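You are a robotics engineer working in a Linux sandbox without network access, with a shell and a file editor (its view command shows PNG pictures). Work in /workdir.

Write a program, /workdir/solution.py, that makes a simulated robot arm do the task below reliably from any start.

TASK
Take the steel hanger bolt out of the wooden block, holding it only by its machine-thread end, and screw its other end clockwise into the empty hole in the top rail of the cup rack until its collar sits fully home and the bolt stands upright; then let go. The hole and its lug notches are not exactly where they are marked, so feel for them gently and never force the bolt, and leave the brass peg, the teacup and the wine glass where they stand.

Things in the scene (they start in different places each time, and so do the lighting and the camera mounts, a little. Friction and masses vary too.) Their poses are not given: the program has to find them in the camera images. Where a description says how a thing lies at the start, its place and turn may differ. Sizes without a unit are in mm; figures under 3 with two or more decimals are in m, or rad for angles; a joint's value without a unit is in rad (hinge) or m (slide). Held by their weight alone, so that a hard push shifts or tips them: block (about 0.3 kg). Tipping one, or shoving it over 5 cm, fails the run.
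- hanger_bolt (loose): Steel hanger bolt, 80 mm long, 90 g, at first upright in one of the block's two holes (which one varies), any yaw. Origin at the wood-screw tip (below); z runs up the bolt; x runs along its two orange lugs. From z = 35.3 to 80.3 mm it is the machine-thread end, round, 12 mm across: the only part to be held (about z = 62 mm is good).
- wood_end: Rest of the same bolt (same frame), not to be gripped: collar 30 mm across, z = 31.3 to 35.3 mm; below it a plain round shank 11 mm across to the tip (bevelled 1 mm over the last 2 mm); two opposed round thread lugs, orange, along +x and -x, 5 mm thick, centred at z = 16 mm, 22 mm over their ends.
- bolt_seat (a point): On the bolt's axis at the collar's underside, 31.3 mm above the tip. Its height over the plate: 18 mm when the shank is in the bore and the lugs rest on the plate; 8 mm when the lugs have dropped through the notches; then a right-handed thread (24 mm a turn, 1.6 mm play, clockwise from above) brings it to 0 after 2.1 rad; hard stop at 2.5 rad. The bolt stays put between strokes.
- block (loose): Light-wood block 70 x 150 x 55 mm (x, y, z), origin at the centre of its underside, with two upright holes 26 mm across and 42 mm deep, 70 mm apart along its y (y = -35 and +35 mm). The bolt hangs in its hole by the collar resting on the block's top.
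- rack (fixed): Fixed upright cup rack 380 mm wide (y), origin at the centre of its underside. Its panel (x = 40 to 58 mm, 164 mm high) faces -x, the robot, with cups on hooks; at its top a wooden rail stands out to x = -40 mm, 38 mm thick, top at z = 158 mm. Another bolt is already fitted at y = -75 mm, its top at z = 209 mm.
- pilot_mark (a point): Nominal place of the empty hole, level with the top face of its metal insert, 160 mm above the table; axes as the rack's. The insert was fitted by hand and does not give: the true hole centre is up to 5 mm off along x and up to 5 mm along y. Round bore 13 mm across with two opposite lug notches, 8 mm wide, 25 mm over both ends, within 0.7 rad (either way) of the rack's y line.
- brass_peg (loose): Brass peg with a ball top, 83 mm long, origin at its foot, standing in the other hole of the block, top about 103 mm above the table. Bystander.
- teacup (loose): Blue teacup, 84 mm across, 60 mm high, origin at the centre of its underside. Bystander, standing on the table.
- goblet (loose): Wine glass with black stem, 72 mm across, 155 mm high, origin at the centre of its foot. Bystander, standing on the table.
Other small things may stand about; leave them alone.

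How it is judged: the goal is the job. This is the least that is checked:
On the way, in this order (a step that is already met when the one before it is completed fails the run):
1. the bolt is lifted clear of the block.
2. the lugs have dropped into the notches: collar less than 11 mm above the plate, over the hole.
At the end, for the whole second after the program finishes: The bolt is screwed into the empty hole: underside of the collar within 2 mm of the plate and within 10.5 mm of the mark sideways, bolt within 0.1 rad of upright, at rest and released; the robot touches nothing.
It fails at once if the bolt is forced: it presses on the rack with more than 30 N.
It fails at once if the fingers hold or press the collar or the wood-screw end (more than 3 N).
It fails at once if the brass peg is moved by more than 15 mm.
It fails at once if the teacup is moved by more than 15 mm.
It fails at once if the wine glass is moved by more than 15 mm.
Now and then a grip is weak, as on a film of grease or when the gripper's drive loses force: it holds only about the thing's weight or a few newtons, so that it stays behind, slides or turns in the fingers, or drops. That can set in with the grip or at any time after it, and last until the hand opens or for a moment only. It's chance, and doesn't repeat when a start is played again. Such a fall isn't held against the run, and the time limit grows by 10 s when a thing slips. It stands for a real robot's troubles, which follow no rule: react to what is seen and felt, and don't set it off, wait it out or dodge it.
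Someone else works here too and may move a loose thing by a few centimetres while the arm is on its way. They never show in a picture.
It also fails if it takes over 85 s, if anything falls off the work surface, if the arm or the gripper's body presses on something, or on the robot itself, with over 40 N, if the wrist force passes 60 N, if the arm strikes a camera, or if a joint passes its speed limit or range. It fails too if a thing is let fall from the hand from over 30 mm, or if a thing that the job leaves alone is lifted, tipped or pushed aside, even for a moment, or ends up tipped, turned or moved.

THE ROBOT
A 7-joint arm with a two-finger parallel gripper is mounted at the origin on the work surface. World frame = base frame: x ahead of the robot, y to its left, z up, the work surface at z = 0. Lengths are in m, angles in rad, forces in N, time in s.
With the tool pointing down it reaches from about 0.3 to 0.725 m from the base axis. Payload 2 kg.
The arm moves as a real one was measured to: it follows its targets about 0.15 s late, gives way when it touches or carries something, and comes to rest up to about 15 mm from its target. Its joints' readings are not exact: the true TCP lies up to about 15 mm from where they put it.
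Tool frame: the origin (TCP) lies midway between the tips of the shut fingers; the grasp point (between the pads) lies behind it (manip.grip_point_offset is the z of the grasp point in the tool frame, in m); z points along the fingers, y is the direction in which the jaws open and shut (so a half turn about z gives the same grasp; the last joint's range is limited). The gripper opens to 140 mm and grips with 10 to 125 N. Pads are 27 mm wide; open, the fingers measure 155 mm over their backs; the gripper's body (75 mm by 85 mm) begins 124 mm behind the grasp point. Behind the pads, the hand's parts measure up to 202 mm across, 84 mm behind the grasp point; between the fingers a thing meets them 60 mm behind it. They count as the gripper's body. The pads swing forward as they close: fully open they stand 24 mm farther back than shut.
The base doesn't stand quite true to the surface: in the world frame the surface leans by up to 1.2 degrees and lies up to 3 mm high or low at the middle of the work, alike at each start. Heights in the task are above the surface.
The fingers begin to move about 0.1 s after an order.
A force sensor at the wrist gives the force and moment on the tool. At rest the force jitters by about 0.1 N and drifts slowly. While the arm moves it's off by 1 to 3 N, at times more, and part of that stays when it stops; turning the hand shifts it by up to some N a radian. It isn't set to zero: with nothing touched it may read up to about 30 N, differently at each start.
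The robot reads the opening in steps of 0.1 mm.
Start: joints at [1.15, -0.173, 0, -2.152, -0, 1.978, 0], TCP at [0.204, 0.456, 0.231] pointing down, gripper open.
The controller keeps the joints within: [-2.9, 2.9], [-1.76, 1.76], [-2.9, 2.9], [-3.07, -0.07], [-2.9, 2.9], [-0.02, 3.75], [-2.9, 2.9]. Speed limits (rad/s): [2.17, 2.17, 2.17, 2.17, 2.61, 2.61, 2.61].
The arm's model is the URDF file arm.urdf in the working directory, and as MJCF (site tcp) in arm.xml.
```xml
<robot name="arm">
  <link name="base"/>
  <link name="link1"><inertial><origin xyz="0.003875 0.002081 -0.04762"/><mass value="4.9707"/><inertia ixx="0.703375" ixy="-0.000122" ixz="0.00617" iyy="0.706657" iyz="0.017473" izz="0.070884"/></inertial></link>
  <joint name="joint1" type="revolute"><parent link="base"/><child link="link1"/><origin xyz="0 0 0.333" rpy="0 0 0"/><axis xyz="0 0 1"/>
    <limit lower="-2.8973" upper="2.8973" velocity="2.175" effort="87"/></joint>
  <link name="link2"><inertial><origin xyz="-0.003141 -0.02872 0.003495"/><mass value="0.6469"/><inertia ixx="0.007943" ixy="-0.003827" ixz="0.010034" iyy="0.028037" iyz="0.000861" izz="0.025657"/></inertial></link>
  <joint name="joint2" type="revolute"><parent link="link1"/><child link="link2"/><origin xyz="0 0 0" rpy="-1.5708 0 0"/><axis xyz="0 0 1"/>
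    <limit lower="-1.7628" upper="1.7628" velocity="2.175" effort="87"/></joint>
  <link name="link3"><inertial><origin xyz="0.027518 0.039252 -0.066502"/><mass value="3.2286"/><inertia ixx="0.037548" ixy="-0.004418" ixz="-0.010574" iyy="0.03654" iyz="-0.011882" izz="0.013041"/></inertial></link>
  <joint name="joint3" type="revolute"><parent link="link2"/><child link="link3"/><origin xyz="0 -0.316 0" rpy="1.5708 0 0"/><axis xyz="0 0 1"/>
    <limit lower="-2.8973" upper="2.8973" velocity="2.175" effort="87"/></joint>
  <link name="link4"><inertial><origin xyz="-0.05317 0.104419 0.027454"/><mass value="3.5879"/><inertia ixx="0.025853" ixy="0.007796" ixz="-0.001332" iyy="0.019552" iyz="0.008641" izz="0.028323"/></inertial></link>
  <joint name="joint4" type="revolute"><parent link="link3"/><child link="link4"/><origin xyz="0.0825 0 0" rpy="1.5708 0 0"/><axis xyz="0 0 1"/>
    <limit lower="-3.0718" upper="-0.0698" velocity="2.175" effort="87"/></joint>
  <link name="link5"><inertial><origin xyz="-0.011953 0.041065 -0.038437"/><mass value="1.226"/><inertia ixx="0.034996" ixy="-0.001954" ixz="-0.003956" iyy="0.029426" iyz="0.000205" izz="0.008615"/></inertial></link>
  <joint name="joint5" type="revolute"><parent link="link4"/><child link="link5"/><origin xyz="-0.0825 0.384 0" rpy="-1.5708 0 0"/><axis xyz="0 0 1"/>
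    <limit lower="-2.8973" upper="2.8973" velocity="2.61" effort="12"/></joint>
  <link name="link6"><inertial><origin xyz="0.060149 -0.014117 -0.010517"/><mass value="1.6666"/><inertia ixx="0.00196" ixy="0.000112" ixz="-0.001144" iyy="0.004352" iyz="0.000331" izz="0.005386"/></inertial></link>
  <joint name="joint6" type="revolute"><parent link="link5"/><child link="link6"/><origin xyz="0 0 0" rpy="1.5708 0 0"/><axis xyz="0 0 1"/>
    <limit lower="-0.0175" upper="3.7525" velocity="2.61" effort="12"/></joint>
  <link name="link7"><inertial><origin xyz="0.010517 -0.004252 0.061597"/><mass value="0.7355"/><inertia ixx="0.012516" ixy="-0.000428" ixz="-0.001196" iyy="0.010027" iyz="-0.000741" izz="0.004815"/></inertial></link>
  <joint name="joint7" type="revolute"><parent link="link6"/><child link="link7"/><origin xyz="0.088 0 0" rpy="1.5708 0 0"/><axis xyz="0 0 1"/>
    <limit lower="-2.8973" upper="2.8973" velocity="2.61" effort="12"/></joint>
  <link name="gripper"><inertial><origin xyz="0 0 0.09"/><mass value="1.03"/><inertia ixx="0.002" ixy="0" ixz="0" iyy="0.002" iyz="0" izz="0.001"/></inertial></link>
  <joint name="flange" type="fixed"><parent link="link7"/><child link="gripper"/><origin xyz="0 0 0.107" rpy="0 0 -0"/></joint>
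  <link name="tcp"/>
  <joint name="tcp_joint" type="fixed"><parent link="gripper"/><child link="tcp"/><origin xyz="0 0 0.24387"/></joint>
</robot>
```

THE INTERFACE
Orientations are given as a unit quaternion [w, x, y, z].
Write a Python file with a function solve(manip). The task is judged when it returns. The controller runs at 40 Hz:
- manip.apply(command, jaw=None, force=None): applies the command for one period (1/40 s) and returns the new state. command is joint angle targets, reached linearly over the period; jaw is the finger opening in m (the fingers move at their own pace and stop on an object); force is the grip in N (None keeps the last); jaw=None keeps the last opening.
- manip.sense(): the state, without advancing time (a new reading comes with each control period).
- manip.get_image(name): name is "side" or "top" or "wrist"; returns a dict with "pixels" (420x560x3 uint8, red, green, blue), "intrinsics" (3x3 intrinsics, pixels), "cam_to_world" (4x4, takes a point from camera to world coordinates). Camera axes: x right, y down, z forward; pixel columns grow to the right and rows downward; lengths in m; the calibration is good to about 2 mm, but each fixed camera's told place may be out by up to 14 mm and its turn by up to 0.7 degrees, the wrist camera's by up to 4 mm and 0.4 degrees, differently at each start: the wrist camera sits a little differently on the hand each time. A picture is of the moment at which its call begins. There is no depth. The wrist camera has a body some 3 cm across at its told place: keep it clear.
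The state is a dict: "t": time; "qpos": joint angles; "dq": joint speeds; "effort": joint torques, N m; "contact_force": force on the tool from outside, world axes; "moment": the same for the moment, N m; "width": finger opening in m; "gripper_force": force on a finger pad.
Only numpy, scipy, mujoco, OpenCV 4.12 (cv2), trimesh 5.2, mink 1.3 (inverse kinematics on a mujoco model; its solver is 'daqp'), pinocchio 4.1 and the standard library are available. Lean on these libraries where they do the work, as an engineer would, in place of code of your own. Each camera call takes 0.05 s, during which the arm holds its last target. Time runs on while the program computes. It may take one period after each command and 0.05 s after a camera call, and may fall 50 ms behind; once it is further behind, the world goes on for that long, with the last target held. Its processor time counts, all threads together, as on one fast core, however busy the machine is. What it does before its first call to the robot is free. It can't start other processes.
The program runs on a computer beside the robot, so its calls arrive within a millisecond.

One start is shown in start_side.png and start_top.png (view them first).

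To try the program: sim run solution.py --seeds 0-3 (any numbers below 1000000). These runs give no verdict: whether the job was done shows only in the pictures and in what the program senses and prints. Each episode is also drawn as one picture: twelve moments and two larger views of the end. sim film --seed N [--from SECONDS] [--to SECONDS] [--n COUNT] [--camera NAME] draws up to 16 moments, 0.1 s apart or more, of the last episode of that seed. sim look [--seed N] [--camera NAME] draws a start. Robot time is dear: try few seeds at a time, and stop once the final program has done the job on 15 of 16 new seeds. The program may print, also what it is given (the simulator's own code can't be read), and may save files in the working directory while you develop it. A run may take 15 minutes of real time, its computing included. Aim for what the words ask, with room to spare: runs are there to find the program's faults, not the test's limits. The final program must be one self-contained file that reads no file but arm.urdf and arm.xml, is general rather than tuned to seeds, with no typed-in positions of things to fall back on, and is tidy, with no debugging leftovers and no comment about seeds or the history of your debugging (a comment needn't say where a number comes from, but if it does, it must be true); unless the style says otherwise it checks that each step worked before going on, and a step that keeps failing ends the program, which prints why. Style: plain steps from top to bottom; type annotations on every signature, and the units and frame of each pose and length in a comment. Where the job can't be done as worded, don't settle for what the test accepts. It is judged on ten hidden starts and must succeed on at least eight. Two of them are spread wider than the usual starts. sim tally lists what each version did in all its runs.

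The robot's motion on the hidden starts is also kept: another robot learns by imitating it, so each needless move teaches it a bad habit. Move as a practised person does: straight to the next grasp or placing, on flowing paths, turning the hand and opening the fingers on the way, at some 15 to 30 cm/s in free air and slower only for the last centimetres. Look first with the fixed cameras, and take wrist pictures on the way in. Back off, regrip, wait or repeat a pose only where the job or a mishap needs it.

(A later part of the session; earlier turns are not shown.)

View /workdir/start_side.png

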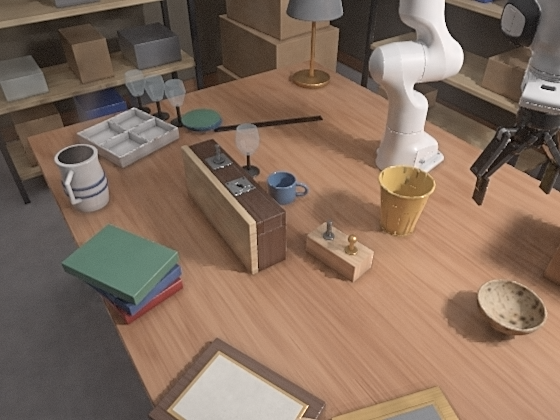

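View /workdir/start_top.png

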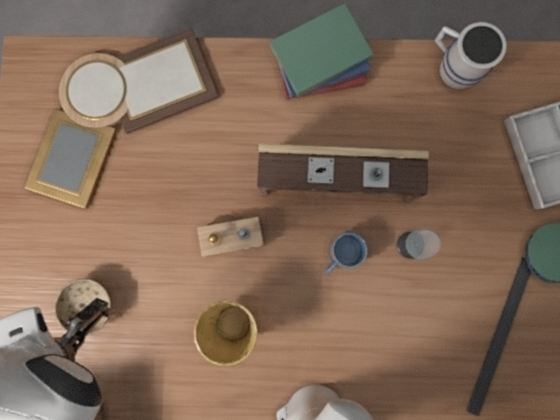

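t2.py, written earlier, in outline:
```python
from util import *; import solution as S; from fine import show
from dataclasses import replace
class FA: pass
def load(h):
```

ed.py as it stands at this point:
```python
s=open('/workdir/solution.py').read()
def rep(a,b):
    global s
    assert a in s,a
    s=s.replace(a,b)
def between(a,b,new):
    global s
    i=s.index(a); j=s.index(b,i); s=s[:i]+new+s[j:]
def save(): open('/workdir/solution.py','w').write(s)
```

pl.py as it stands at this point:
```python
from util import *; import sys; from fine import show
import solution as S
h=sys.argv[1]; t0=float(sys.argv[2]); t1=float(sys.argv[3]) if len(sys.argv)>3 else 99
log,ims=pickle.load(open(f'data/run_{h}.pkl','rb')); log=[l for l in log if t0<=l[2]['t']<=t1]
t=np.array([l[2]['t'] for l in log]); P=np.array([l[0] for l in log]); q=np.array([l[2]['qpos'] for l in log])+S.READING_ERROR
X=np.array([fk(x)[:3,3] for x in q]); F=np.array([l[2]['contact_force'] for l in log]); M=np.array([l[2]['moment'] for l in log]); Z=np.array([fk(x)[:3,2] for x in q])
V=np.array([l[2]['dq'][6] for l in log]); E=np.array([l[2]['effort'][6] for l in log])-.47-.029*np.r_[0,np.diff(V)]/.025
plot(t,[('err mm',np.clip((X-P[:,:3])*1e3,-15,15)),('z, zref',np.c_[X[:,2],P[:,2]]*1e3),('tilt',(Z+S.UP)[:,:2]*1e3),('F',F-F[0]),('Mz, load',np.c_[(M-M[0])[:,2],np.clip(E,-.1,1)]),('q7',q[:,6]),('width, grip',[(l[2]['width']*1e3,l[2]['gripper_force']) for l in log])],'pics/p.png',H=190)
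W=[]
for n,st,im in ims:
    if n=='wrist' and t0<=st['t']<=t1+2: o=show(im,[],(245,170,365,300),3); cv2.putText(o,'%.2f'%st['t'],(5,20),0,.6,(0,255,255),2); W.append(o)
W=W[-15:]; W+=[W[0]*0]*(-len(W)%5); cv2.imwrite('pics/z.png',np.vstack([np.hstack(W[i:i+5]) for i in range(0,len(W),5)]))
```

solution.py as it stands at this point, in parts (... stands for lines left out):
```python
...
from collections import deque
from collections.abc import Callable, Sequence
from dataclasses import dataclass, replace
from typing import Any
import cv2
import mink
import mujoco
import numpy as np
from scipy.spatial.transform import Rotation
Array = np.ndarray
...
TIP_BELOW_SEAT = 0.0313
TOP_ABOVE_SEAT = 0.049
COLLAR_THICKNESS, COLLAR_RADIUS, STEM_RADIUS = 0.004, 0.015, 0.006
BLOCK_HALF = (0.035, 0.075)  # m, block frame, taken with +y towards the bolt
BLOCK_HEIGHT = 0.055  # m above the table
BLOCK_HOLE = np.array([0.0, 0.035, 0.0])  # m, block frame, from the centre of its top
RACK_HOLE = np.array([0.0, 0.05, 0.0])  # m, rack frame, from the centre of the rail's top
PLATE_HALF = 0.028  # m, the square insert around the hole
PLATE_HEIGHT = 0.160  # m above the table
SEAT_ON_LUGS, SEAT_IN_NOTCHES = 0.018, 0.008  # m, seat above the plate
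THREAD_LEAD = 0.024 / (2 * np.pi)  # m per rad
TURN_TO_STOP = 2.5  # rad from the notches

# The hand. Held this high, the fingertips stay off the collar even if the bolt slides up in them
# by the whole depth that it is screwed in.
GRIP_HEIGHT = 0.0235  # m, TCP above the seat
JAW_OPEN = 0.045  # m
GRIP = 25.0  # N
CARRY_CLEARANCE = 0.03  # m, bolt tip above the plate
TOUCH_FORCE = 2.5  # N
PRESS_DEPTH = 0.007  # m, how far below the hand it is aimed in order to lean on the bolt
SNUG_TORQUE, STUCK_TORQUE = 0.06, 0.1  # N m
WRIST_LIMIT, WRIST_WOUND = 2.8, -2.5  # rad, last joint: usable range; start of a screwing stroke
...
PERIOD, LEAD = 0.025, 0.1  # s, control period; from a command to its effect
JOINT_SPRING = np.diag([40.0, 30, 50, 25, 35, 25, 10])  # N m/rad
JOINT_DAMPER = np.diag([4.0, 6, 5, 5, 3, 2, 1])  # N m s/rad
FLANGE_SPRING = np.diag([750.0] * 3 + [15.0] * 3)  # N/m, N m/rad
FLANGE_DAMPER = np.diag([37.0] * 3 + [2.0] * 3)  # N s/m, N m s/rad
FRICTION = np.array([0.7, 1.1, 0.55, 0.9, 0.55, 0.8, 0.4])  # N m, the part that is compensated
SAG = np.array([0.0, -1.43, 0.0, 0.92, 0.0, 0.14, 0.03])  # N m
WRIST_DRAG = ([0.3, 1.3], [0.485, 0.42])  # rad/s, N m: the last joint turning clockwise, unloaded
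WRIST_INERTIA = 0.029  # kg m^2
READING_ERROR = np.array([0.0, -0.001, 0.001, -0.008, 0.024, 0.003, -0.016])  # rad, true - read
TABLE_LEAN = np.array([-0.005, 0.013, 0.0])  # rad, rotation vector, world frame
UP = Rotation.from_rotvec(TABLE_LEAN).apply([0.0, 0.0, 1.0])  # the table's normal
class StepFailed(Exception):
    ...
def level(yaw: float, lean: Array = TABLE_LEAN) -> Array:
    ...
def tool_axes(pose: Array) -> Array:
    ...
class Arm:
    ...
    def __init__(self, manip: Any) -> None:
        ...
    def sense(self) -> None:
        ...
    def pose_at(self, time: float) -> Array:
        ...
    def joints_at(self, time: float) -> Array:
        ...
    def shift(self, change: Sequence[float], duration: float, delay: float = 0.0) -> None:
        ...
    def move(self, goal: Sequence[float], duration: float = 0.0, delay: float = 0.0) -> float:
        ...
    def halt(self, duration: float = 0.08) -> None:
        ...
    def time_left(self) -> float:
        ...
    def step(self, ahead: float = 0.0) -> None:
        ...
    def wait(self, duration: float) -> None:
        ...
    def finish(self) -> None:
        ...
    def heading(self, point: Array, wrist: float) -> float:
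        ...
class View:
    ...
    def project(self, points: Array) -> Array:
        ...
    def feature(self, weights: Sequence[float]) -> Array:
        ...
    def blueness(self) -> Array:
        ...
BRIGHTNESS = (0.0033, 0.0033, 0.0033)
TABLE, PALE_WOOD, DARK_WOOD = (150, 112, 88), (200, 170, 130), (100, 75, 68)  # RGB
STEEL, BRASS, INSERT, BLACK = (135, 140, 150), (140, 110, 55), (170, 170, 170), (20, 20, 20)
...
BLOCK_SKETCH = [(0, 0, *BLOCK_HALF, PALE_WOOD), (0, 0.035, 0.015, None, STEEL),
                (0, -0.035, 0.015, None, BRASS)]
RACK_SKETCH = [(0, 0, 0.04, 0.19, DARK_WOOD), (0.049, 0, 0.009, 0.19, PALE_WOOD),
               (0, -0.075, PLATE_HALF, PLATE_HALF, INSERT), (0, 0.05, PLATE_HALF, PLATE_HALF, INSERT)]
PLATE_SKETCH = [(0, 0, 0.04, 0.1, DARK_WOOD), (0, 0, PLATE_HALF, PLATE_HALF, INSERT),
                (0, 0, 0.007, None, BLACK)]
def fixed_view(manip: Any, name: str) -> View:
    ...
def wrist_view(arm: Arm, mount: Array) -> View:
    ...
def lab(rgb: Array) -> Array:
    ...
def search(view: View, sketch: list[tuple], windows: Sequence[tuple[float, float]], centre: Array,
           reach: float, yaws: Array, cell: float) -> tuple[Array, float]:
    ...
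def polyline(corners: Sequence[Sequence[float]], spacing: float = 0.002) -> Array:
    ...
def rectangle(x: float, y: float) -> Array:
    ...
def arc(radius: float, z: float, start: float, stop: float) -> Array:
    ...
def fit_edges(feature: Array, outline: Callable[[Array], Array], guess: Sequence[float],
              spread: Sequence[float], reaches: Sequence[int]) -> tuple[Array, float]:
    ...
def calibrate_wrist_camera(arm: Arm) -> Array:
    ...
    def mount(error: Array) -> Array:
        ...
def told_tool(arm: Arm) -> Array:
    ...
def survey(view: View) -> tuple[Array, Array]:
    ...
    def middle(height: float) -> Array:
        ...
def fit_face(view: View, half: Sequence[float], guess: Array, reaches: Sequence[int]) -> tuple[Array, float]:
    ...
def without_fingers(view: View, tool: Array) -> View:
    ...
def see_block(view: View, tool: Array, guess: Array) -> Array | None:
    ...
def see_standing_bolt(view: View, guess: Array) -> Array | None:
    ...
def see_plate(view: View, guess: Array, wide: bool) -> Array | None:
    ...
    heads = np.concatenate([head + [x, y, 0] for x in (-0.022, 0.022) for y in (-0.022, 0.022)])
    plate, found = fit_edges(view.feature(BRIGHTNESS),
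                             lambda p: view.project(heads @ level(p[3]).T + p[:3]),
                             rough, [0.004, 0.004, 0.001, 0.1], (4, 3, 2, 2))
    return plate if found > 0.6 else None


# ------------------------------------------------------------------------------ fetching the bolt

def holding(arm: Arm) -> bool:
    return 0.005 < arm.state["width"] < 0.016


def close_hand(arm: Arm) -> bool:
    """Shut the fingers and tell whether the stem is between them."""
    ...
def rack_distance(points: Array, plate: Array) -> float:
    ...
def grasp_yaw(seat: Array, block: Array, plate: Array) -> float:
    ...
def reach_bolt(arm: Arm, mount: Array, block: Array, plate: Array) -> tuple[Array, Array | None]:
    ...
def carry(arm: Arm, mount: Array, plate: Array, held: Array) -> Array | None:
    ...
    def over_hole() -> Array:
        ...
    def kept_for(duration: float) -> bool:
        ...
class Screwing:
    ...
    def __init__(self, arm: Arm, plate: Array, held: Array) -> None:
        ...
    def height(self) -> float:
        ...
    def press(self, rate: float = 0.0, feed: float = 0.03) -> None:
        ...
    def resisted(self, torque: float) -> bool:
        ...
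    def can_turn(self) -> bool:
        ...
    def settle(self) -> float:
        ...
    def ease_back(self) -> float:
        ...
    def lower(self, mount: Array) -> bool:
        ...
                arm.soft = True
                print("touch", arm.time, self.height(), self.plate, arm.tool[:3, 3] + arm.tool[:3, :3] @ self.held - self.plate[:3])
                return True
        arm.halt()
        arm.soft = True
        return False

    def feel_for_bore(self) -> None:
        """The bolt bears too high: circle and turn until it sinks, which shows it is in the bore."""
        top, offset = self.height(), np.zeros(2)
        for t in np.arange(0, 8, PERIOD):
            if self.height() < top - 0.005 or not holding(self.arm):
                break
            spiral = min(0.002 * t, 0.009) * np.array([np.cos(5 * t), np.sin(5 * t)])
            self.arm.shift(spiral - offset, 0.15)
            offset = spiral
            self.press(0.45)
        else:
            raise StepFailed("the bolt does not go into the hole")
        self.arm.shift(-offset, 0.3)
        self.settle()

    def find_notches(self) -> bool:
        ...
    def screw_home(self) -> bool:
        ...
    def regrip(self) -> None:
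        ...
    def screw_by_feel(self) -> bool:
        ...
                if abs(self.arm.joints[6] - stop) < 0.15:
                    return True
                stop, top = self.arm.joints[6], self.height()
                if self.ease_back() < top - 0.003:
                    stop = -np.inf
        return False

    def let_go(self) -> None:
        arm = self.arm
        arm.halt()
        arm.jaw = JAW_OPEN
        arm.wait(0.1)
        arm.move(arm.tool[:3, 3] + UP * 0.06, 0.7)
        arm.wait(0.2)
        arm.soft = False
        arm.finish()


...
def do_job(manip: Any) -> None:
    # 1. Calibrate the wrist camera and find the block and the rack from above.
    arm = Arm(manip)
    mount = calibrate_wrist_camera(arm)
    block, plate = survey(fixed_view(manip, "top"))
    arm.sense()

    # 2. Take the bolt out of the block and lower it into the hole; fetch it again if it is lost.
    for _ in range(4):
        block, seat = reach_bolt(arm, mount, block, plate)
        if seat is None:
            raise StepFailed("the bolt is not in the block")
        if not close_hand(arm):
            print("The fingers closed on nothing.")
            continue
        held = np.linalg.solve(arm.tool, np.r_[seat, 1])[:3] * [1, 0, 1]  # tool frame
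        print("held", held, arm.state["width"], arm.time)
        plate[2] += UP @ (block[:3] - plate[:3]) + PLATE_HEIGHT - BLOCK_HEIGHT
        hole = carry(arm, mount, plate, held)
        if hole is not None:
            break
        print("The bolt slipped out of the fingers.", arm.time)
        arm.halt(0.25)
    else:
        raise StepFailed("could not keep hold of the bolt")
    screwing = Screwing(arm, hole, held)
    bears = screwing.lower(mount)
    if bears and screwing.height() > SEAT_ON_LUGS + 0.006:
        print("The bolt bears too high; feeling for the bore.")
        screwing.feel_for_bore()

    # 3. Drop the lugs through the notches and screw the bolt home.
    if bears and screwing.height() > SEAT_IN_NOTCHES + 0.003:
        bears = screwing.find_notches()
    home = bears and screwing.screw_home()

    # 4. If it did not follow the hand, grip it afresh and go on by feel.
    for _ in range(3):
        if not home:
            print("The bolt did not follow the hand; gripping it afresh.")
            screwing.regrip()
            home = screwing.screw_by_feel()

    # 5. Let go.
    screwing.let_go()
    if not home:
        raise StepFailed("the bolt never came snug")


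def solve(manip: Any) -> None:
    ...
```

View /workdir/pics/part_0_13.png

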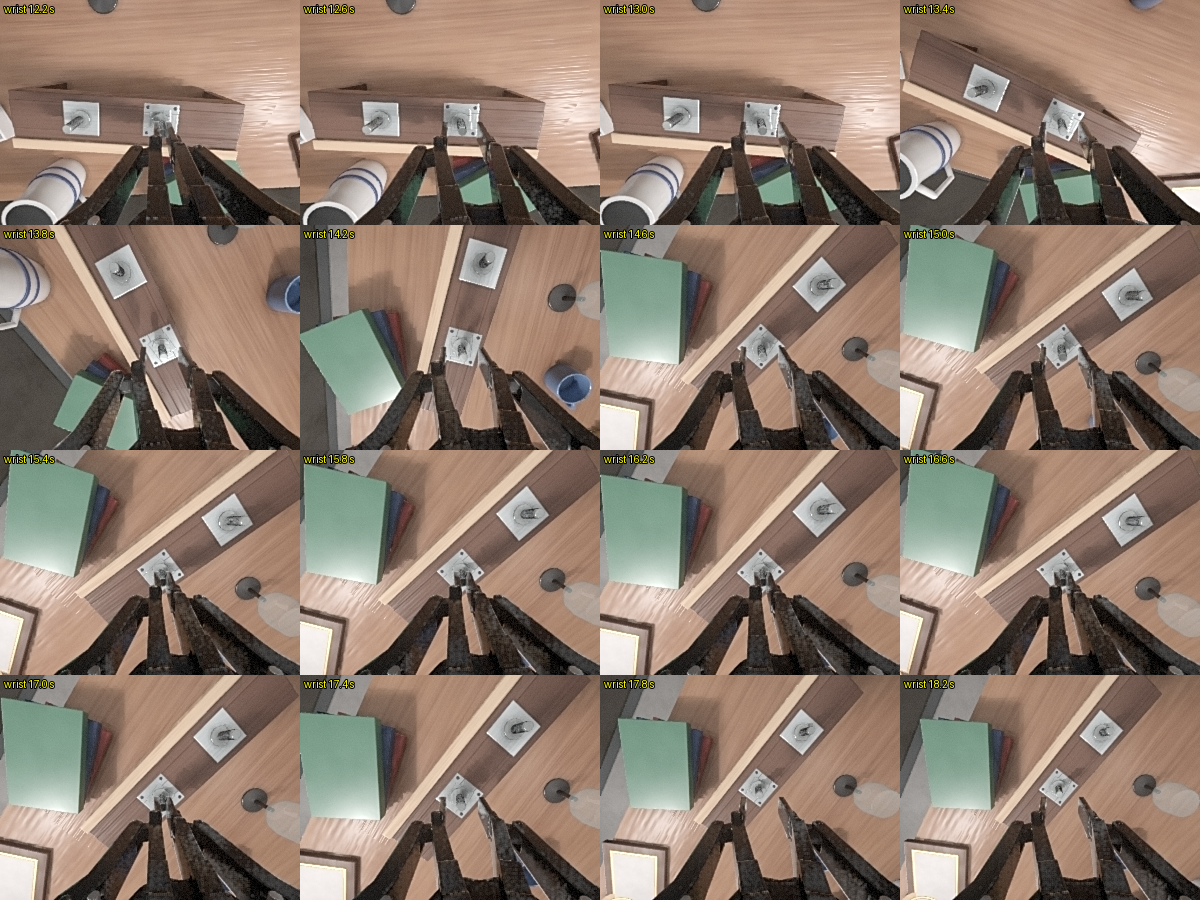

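```bash
cd /workdir; cat > x1.py <<'E'

def do_job(manip):
    arm = Arm(manip); mount = calibrate_wrist_camera(arm); block, plate = survey(fixed_view(manip, "top")); arm.sense()
    block, seat = reach_bolt(arm, mount, block, plate); close_hand(arm)
    held = np.linalg.solve(arm.tool, np.r_[seat, 1])[:3] * [1, 0, 1]
    plate[2] += UP @ (block[:3] - plate[:3]) + PLATE_HEIGHT - BLOCK_HEIGHT
    sc = Screwing(arm, carry(arm, mount, plate, held), held); sc.lower(mount); sc.settle()
    def release():
        arm.halt(); arm.move(arm.tool[:3, 3]); arm.wait(.3); wrist_view(arm, mount); fixed_view(manip,'side'); arm.jaw = JAW_OPEN; arm.wait(.15); arm.soft = False
        for k in range(4): wrist_view(arm, mount); fixed_view(manip,'side'); arm.wait(.15)
        arm.move([*(sc.plate[:3] + UP * .036), arm.heading(sc.plate, WRIST_WOUND)]); arm.finish(); wrist_view(arm, mount); fixed_view(manip,'side')
        close_hand(arm); arm.soft = True; arm.wait(.1); wrist_view(arm, mount); fixed_view(manip,'side'); sc.settle()
    release(); print(sc.find_notches()); q = arm.joints[6]
    while arm.joints[6] < q + .6 and not sc.resisted(.2): sc.press(.5)
    print(arm.time, arm.joints[6] - q, sc.height())
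    release(); q = arm.joints[6]
    while arm.joints[6] < q + 2.5 and not sc.resisted(.17): sc.press(.4)
    print(arm.time, arm.joints[6] - q, sc.height()); sc.let_go()
E
cat solution.py x1.py rec.py > dev.py; sim run dev.py --seeds 5 | grep -vE "^    [0-9]+\.[0-9]{2} \[.*\] \[.*\]|drawn"; python pl.py 4fdb9 5; cat > t6.py <<'E'
from t2 import *
log,ims=pickle.load(open('data/run_4fdb9.pkl','rb')); ims=[i for i in ims if i[1]['t']>5.9][:28]; W=[]
for a,b in zip(ims[::2],ims[1::2]):
    im=b[2]; c=S.View(im['pixels'],im['intrinsics'],im['cam_to_world']).project(np.array([.616,.068,.18]))
    o=show(a[2],[],(270,195,338,285),4); cv2.putText(o,'%.2f'%a[1]['t'],(5,20),0,.6,(0,255,255),2); W.append(np.vstack([o,show(im,[],(int(c[0])-20,int(c[1])-22,int(c[0])+14,int(c[1])+18),8)]))
cv2.imwrite('pics/z.png',np.vstack([np.hstack(W[:7]),np.hstack(W[7:14])]))
E
python t6.py
```

View /workdir/pics/p.png

View /workdir/pics/z.png

```text
seed 5: ran (25.44 s, 0.14 s of it while the program computed)
  peaks (forces smoothed over 0.04 s; joint_speed as a share of its limit): {'wrist_N': 6.43, 'joint_speed': 0.72}
  printed:
    touch 5.4917 0.01811822959631042 [ 0.6166  0.0679  0.1637 -0.1225] [-0.0002  0.0003  0.0181]
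    drop 11.4417 0.005486933029995398 -0.2718707788458886
    False
    12.2167 0.2878248988217091 0.0068195707931220945
    23.1417 2.4264226897078567 0.004668003469550945
    The bolt is screwed home.
    id 4fdb9 end 24.0
1 run
```

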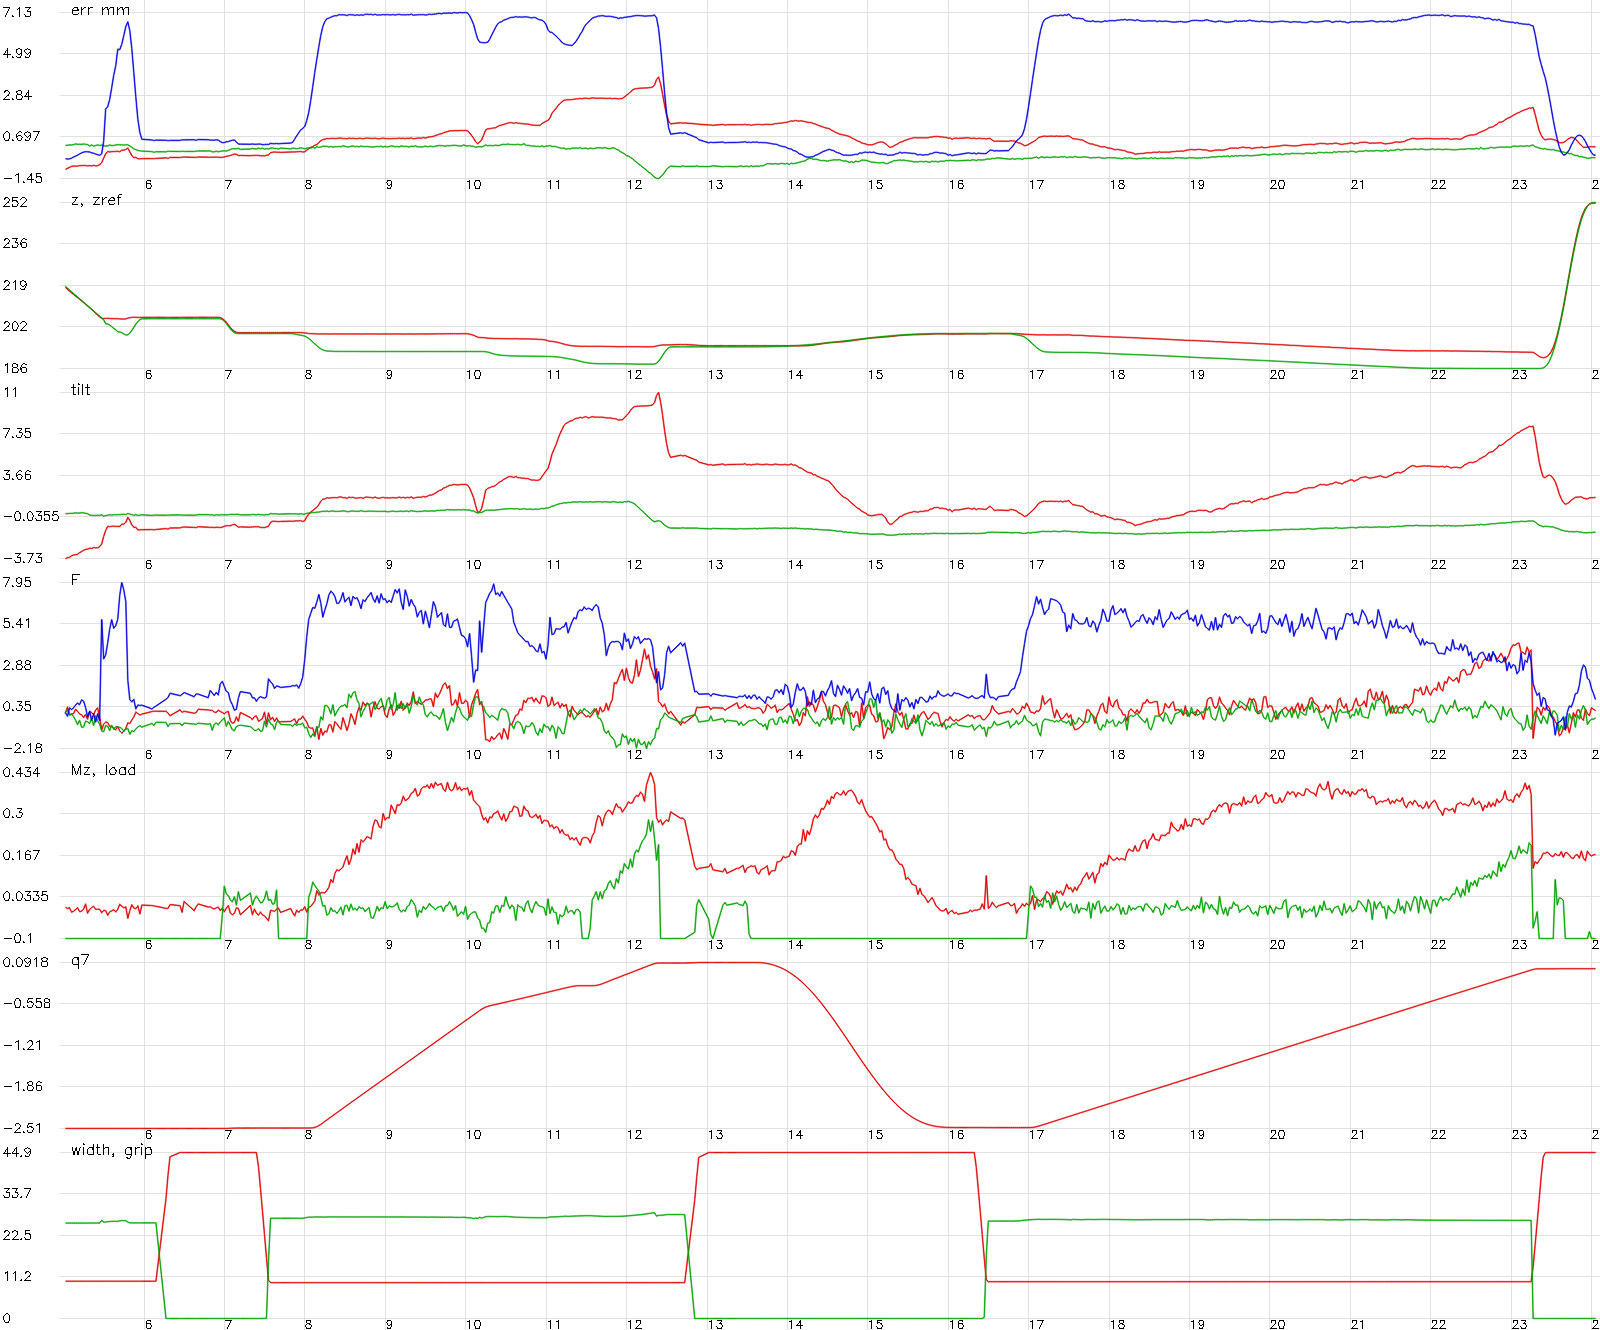

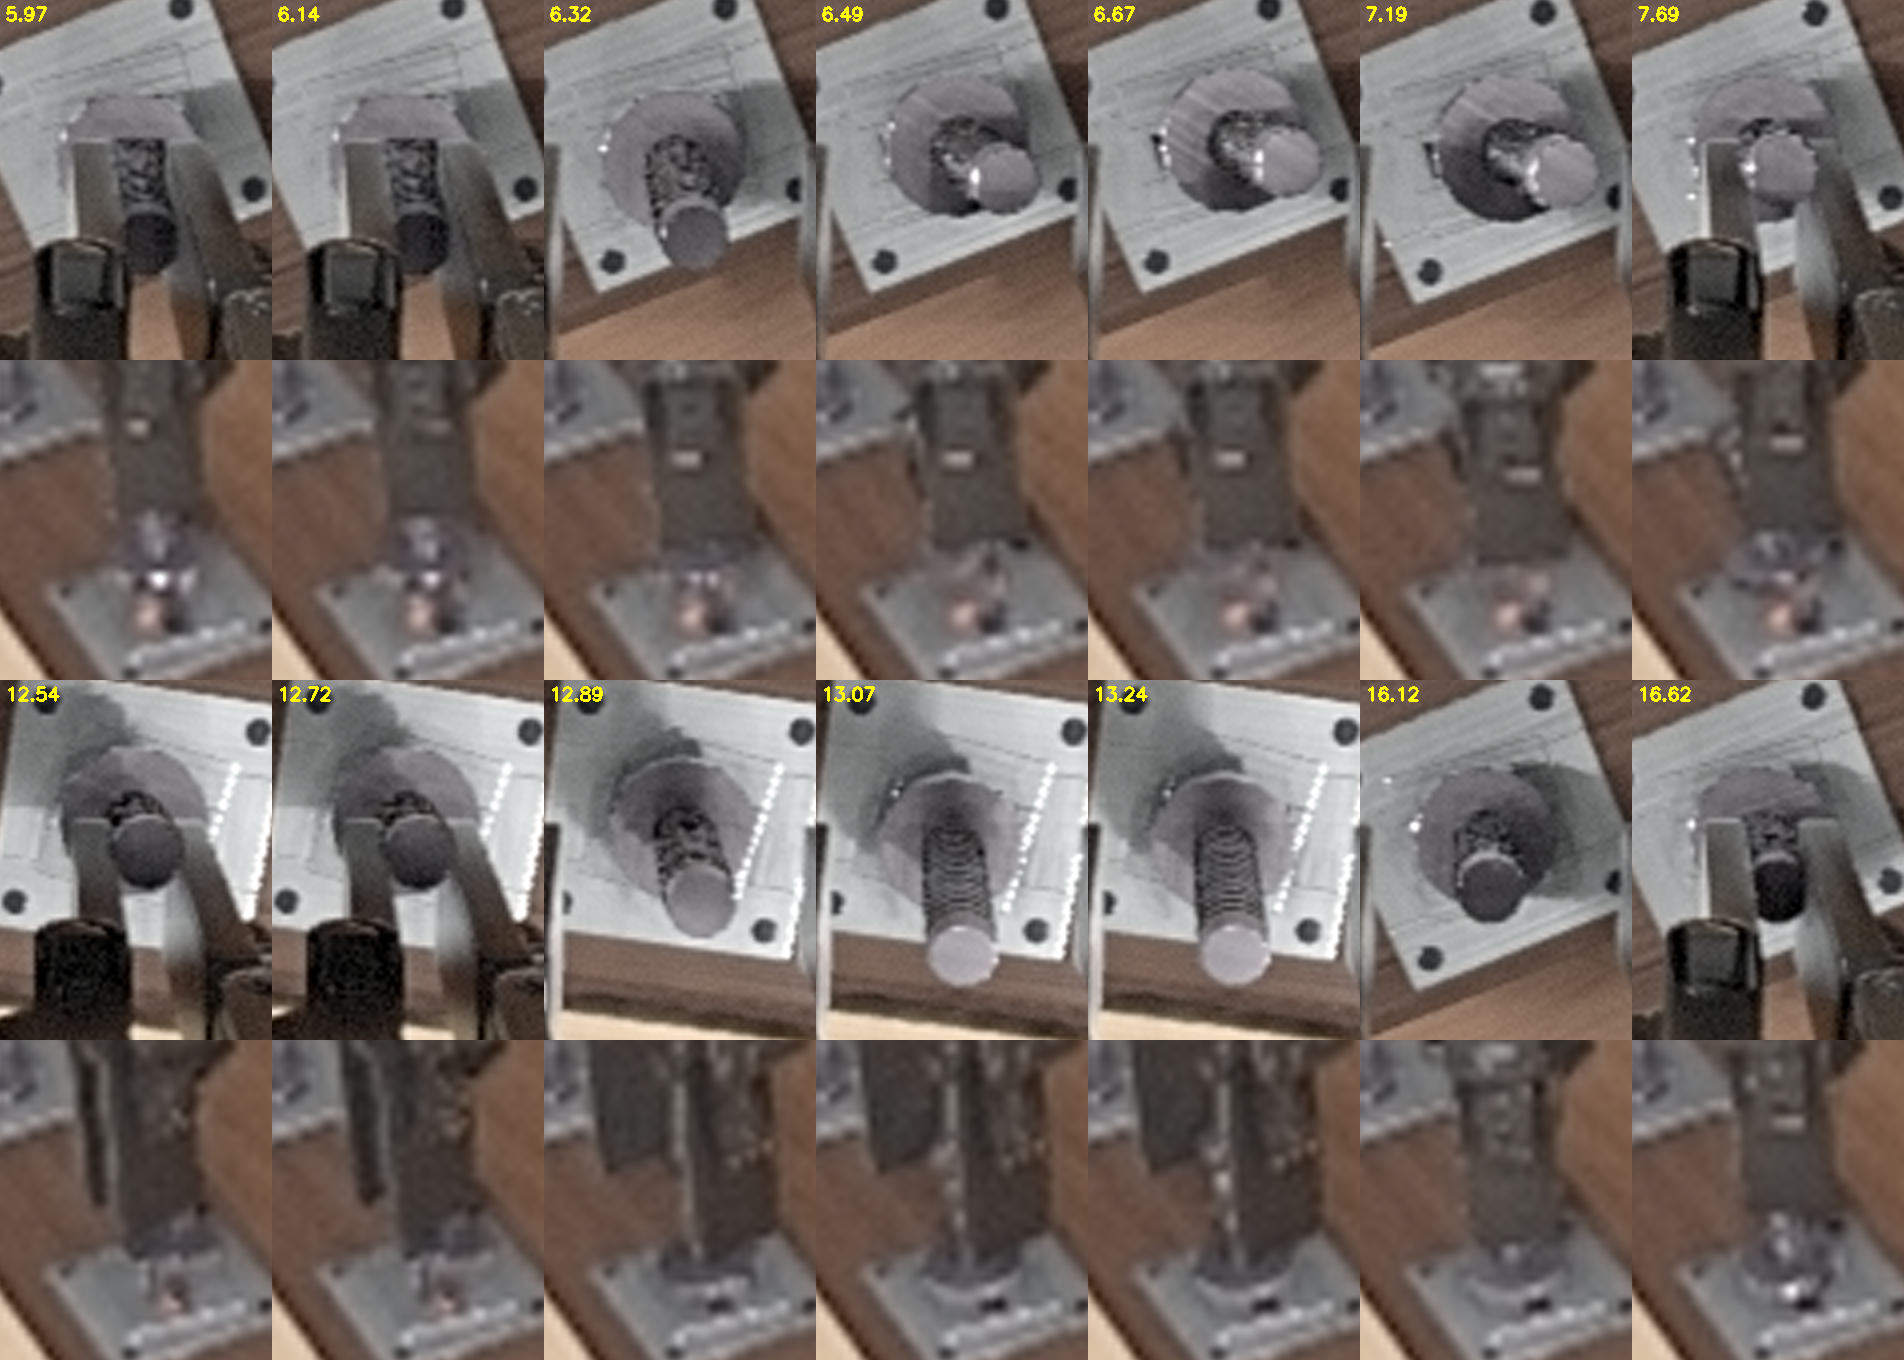

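```bash
cd /workdir; python - <<'E'
from ed import *
between("    def feel_for_bore","    def let_go",'''    def turn_until_drop(self, circle: bool) -> float:
        """Turn, and circle if the tip may be beside the bore, until the bolt sinks. Returns how far."""
        arm = self.arm
        top, start, began, eased, offset = self.height(), arm.joints[6], arm.time, 0, np.zeros(2)
        while (sunk := top - self.height()) < 0.004:
            if arm.joints[6] > start + np.pi + 0.5 or eased > 2 or not self.can_turn():
                break
            if circle and sunk < 0.001:
                t = arm.time - began
                spiral = min(0.002 * t, 0.008) * np.array([np.cos(5 * t), np.sin(5 * t)])
                arm.shift(spiral - offset, 0.15)
                offset = spiral
            self.press(0.3 if sunk > 0.0006 else 0.5 if circle else 0.9)
            top = max(top, self.height())
            if self.resisted(STUCK_TORQUE):
                print("ease", self.arm.time, self.height())
                self.ease_back()
                eased += 1
        arm.shift(-offset, 0.3)
        drop = top - self.settle()
        print("drop", self.arm.time, drop, self.arm.joints[6])
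        return drop

    def find_notches(self) -> bool:
        """Get the lugs through the notches. True if the bolt fell as far as they are deep."""
        if self.height() > SEAT_ON_LUGS + 0.009:
            print("The bolt bears too high; feeling for the bore.")
            drop = self.turn_until_drop(circle=True)
            if drop < 0.004:
                raise StepFailed("the bolt does not go into the hole")
            if drop < 0.011:
                return drop > 0.0065  # it had slid down in the fingers and was in the bore already
        if self.height() < SEAT_IN_NOTCHES + 0.003:
            return True
        return 0.0065 < self.turn_until_drop(circle=False) < 0.0125

    def screw_home(self, depth: float = 0.0) -> bool:
        """Turn until snug, from depth (m) down the thread. True if the bolt followed the thread."""
        turned = depth / THREAD_LEAD
        top, start = self.height() + depth, self.arm.joints[6] - turned
        while turned < TURN_TO_STOP + 0.6 and self.can_turn():
            self.press(np.interp(turned, [0, 0.05, 1.8, 2.2], [0.8, 1.3, 1.3, 0.35]) if depth == 0 else 0.5)
            turned = self.arm.joints[6] - start
            if abs(top - self.height() - min(turned * THREAD_LEAD, SEAT_IN_NOTCHES)) > 0.0035:
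                print("off thread", turned, top - self.height())
                break
            if self.resisted(SNUG_TORQUE if turned > 2.05 else 1.5 * STUCK_TORQUE):
                print("snug", self.arm.time, turned, top - self.height(), self.height())
                return turned > 2.05
        return False

    def regrip(self, mount: Array) -> float:
        """Let go, look at the bolt, and close the jaws along its lean, which stands it upright.

        Returns the seat's height above the plate.
        """
        arm, hole = self.arm, self.plate[:3]
        arm.halt()
        arm.jaw = JAW_WIDE
        arm.move(arm.tool[:3, 3])
        arm.wait(0.3)
        arm.soft = False
        sweep = 1.8 if arm.joints[6] > WRIST_WOUND + 1.6 else -1.8
        duration = arm.move([*(hole + UP * (SEAT_ON_LUGS + GRIP_HEIGHT)), arm.goal[3] + sweep])
        views = []
        for share in (0.15, 0.2, 0.15, 0.15, 0.2):
            arm.wait(share * duration)
            views.append(wrist_view(arm, mount))
        top = see_bolt_top(views, hole)
        height = np.linalg.norm(top) - TOP_ABOVE_SEAT
        yaw = arm.heading(hole, WRIST_WOUND)
        if np.linalg.norm(top[:2]) > 0.002:
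            yaw -= (yaw - np.arctan2(top[1], top[0]) + np.pi / 2) % np.pi
        print("top", arm.time, top, height, yaw)
        arm.move([*(hole + UP * (max(height, 0) + GRIP_HEIGHT)), yaw])
        arm.finish()
        if not close_hand(arm):
            raise StepFailed("the bolt is no longer standing in the hole")
        self.held = np.array([0, 0, GRIP_HEIGHT])
        arm.soft = True
        return self.settle()

''')
rep("\n# ------------------------------------------------------------------------------ fetching",'''
def see_bolt_top(views: Sequence[View], hole: Array) -> Array:
    """The centre of the top face of the bolt that leans in the hole, relative to the hole."""
    images = [view.feature(BRIGHTNESS) for view in views]
    angles = np.arange(20) * np.pi / 10
    rings = np.array([0.0036, 0.005, 0.007])[:, None, None] * np.c_[np.cos(angles), np.sin(angles)]
    top = np.array([0, 0, TOP_ABOVE_SEAT + 0.009])
    for step, across, along in ((0.0015, 15, 8), (0.0005, 3, 5)):
        tops = top + step * np.mgrid[-across:across + 1, -across:across + 1, -along:along + 1].reshape(3, -1).T
        sag = -np.einsum("nk,rak->nra", tops[:, :2] / tops[:, 2:], rings)  # the face leans with the bolt
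        points = np.float32(hole + tops[:, None, None] + np.concatenate(
            [np.broadcast_to(rings, (*sag.shape, 2)), sag[..., None]], -1)).reshape(len(tops), -1, 3)
        score = np.zeros(len(tops))
        for view, image in zip(views, images):
            shades = cv2.remap(image, np.float32(view.project(points)), None, cv2.INTER_LINEAR)
            inner, rim, outer = np.split(shades, 3, axis=1)
            score += (np.sqrt(abs(outer - rim)) - np.sqrt(abs(rim - inner))).mean(axis=1)
        top = tops[np.argmax(score)]
        print("   top score", score.max() / len(views), top)
    return top


# ------------------------------------------------------------------------------ fetching''')
rep("JAW_OPEN = 0.045  # m","JAW_OPEN, JAW_WIDE = 0.045, 0.06  # m")
between("    bears = screwing.lower(mount)","    # 5. Let go",'''
    # 3. Drop the lugs through the notches and screw the bolt home.
    home = screwing.lower(mount) and screwing.find_notches() and screwing.screw_home()

    # 4. If it did not follow the hand, grip it afresh and go on from where it stands.
    for _ in range(4):
        if not home:
            print("The bolt did not follow the hand; gripping it afresh.")
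            depth = SEAT_IN_NOTCHES - screwing.regrip(mount)
            home = screwing.find_notches() and screwing.screw_home(max(depth, 0.0))

''')
save()
E
cat > x2.py <<'E'

def do_job(manip):
    arm = Arm(manip); mount = calibrate_wrist_camera(arm); block, plate = survey(fixed_view(manip, "top")); arm.sense()
    block, seat = reach_bolt(arm, mount, block, plate); close_hand(arm)
    held = np.linalg.solve(arm.tool, np.r_[seat, 1])[:3] * [1, 0, 1]
    plate[2] += UP @ (block[:3] - plate[:3]) + PLATE_HEIGHT - BLOCK_HEIGHT
    sc = Screwing(arm, carry(arm, mount, plate, held), held); sc.lower(mount); print('TRUE',sc.settle())
    print('got', sc.regrip(mount)); print(sc.find_notches()); q = arm.joints[6]
    while arm.joints[6] < q + 1.1 and not sc.resisted(.15) and sc.can_turn(): sc.press(.8)
    print('TRUE', sc.settle(), arm.joints[6] - q)
    h=sc.regrip(mount); print('got', h); print(sc.screw_home(max(0,.008-h)), 'TRUE', sc.height())
    h=sc.regrip(mount); print('got', h); print(sc.screw_home(max(0,.008-h))); sc.let_go()
E
cat solution.py x2.py rec.py > dev.py; sim run dev.py --seeds 12-13 | grep -vE "^    [0-9]+\.[0-9]{2} \[.*\] \[.*\]|drawn"
```

```text
seed 12: ran (23.83 s, 0.46 s of it while the program computed)
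  peaks (forces smoothed over 0.04 s; joint_speed as a share of its limit): {'wrist_N': 6.84, 'joint_speed': 0.79}
  printed:
    touch 5.9 0.019050591468803807 [ 0.5384  0.08    0.1637 -0.1754] [-0.0003  0.0003  0.0191]
    TRUE 0.01898765360129695
       top score 0.3144320368766785 [ 0.0105 -0.012   0.061 ]
       top score 0.33406963050365446 [ 0.0115 -0.013   0.063 ]
    top 8.05 [ 0.0115 -0.013   0.063 ] 0.016347149899593946 0.7242500007481465
    got 0.0163181197096672
    drop 11.5167 0.010082319524482675 1.3660716645543676
    True
    TRUE 0.003276390355913685 1.2308307964747145
       top score 0.2708033859729767 [0.0015 0.     0.049 ]
       top score 0.30927840769290926 [ 0.002  -0.001   0.0475]
    top 15.2417 [ 0.002  -0.001   0.0475] -0.0014473975475579326 1.10714871779409
    got 0.0002514743047167148
    snug 18.1083 2.180317355753093 0.007753704414171365 0.0002462955858286353
    True TRUE 0.0002462955858286353
       top score 0.28510149419307707 [0.0015 0.     0.052 ]
       top score 0.29576972424983977 [0.0015 0.0005 0.0515]
    top 20.1083 [0.0015 0.0005 0.0515] 0.0025242661277188883 2.6474684578165015
    got 0.0038963840702157843
    snug 21.5333 1.2529399507658208 0.004176843701581575 0.0038231562984184244
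    False
    The bolt is screwed home.
    id cc87b end 22.4
seed 13: ran (26.45 s, 0.55 s of it while the program computed)
  peaks (forces smoothed over 0.04 s; joint_speed as a share of its limit): {'wrist_N': 7.12, 'joint_speed': 0.82}
  printed:
    touch 6.4 0.018557215131506564 [ 0.6766 -0.0993  0.1646 -0.1337] [-0.0001  0.0004  0.0186]
    TRUE 0.018535017278528236
       top score 0.1979396387934685 [-0.0045 -0.018   0.0625]
       top score 0.246566042304039 [-0.005  -0.0185  0.065 ]
    top 8.55 [-0.005  -0.0185  0.065 ] 0.018766141988459106 -0.2639637236257042
    got 0.018885097458606646
    drop 11.55 0.010138272785730765 1.111591540450766
    True
    TRUE 0.005188620090070095 1.2551841794599554
       top score 0.2332071602344513 [0.0015 0.     0.046 ]
       top score 0.256245544552803 [0.001  0.0005 0.048 ]
    top 15.325 [0.001  0.0005 0.048 ] -0.0009869809322513023 2.3543267624917195
    got 0.00037033142461568355
    snug 19.475 2.14888073478106 0.00766449676830309 0.0003355032316969101
    True TRUE 0.0003355032316969101
       top score 0.25910498201847076 [0.0015 0.0015 0.049 ]
       top score 0.283100950717926 [0.002  0.0005 0.0515]
    top 21.475 [0.002  0.0005 0.0515] 0.0025412456194066 1.8157749899217608
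    got 0.0028277630333115008
    snug 24.15 1.5528075915701511 0.00529962132969578 0.0027003786703042195
    False
    The bolt is screwed home.
    id 6174f end 25.1
2 run
```

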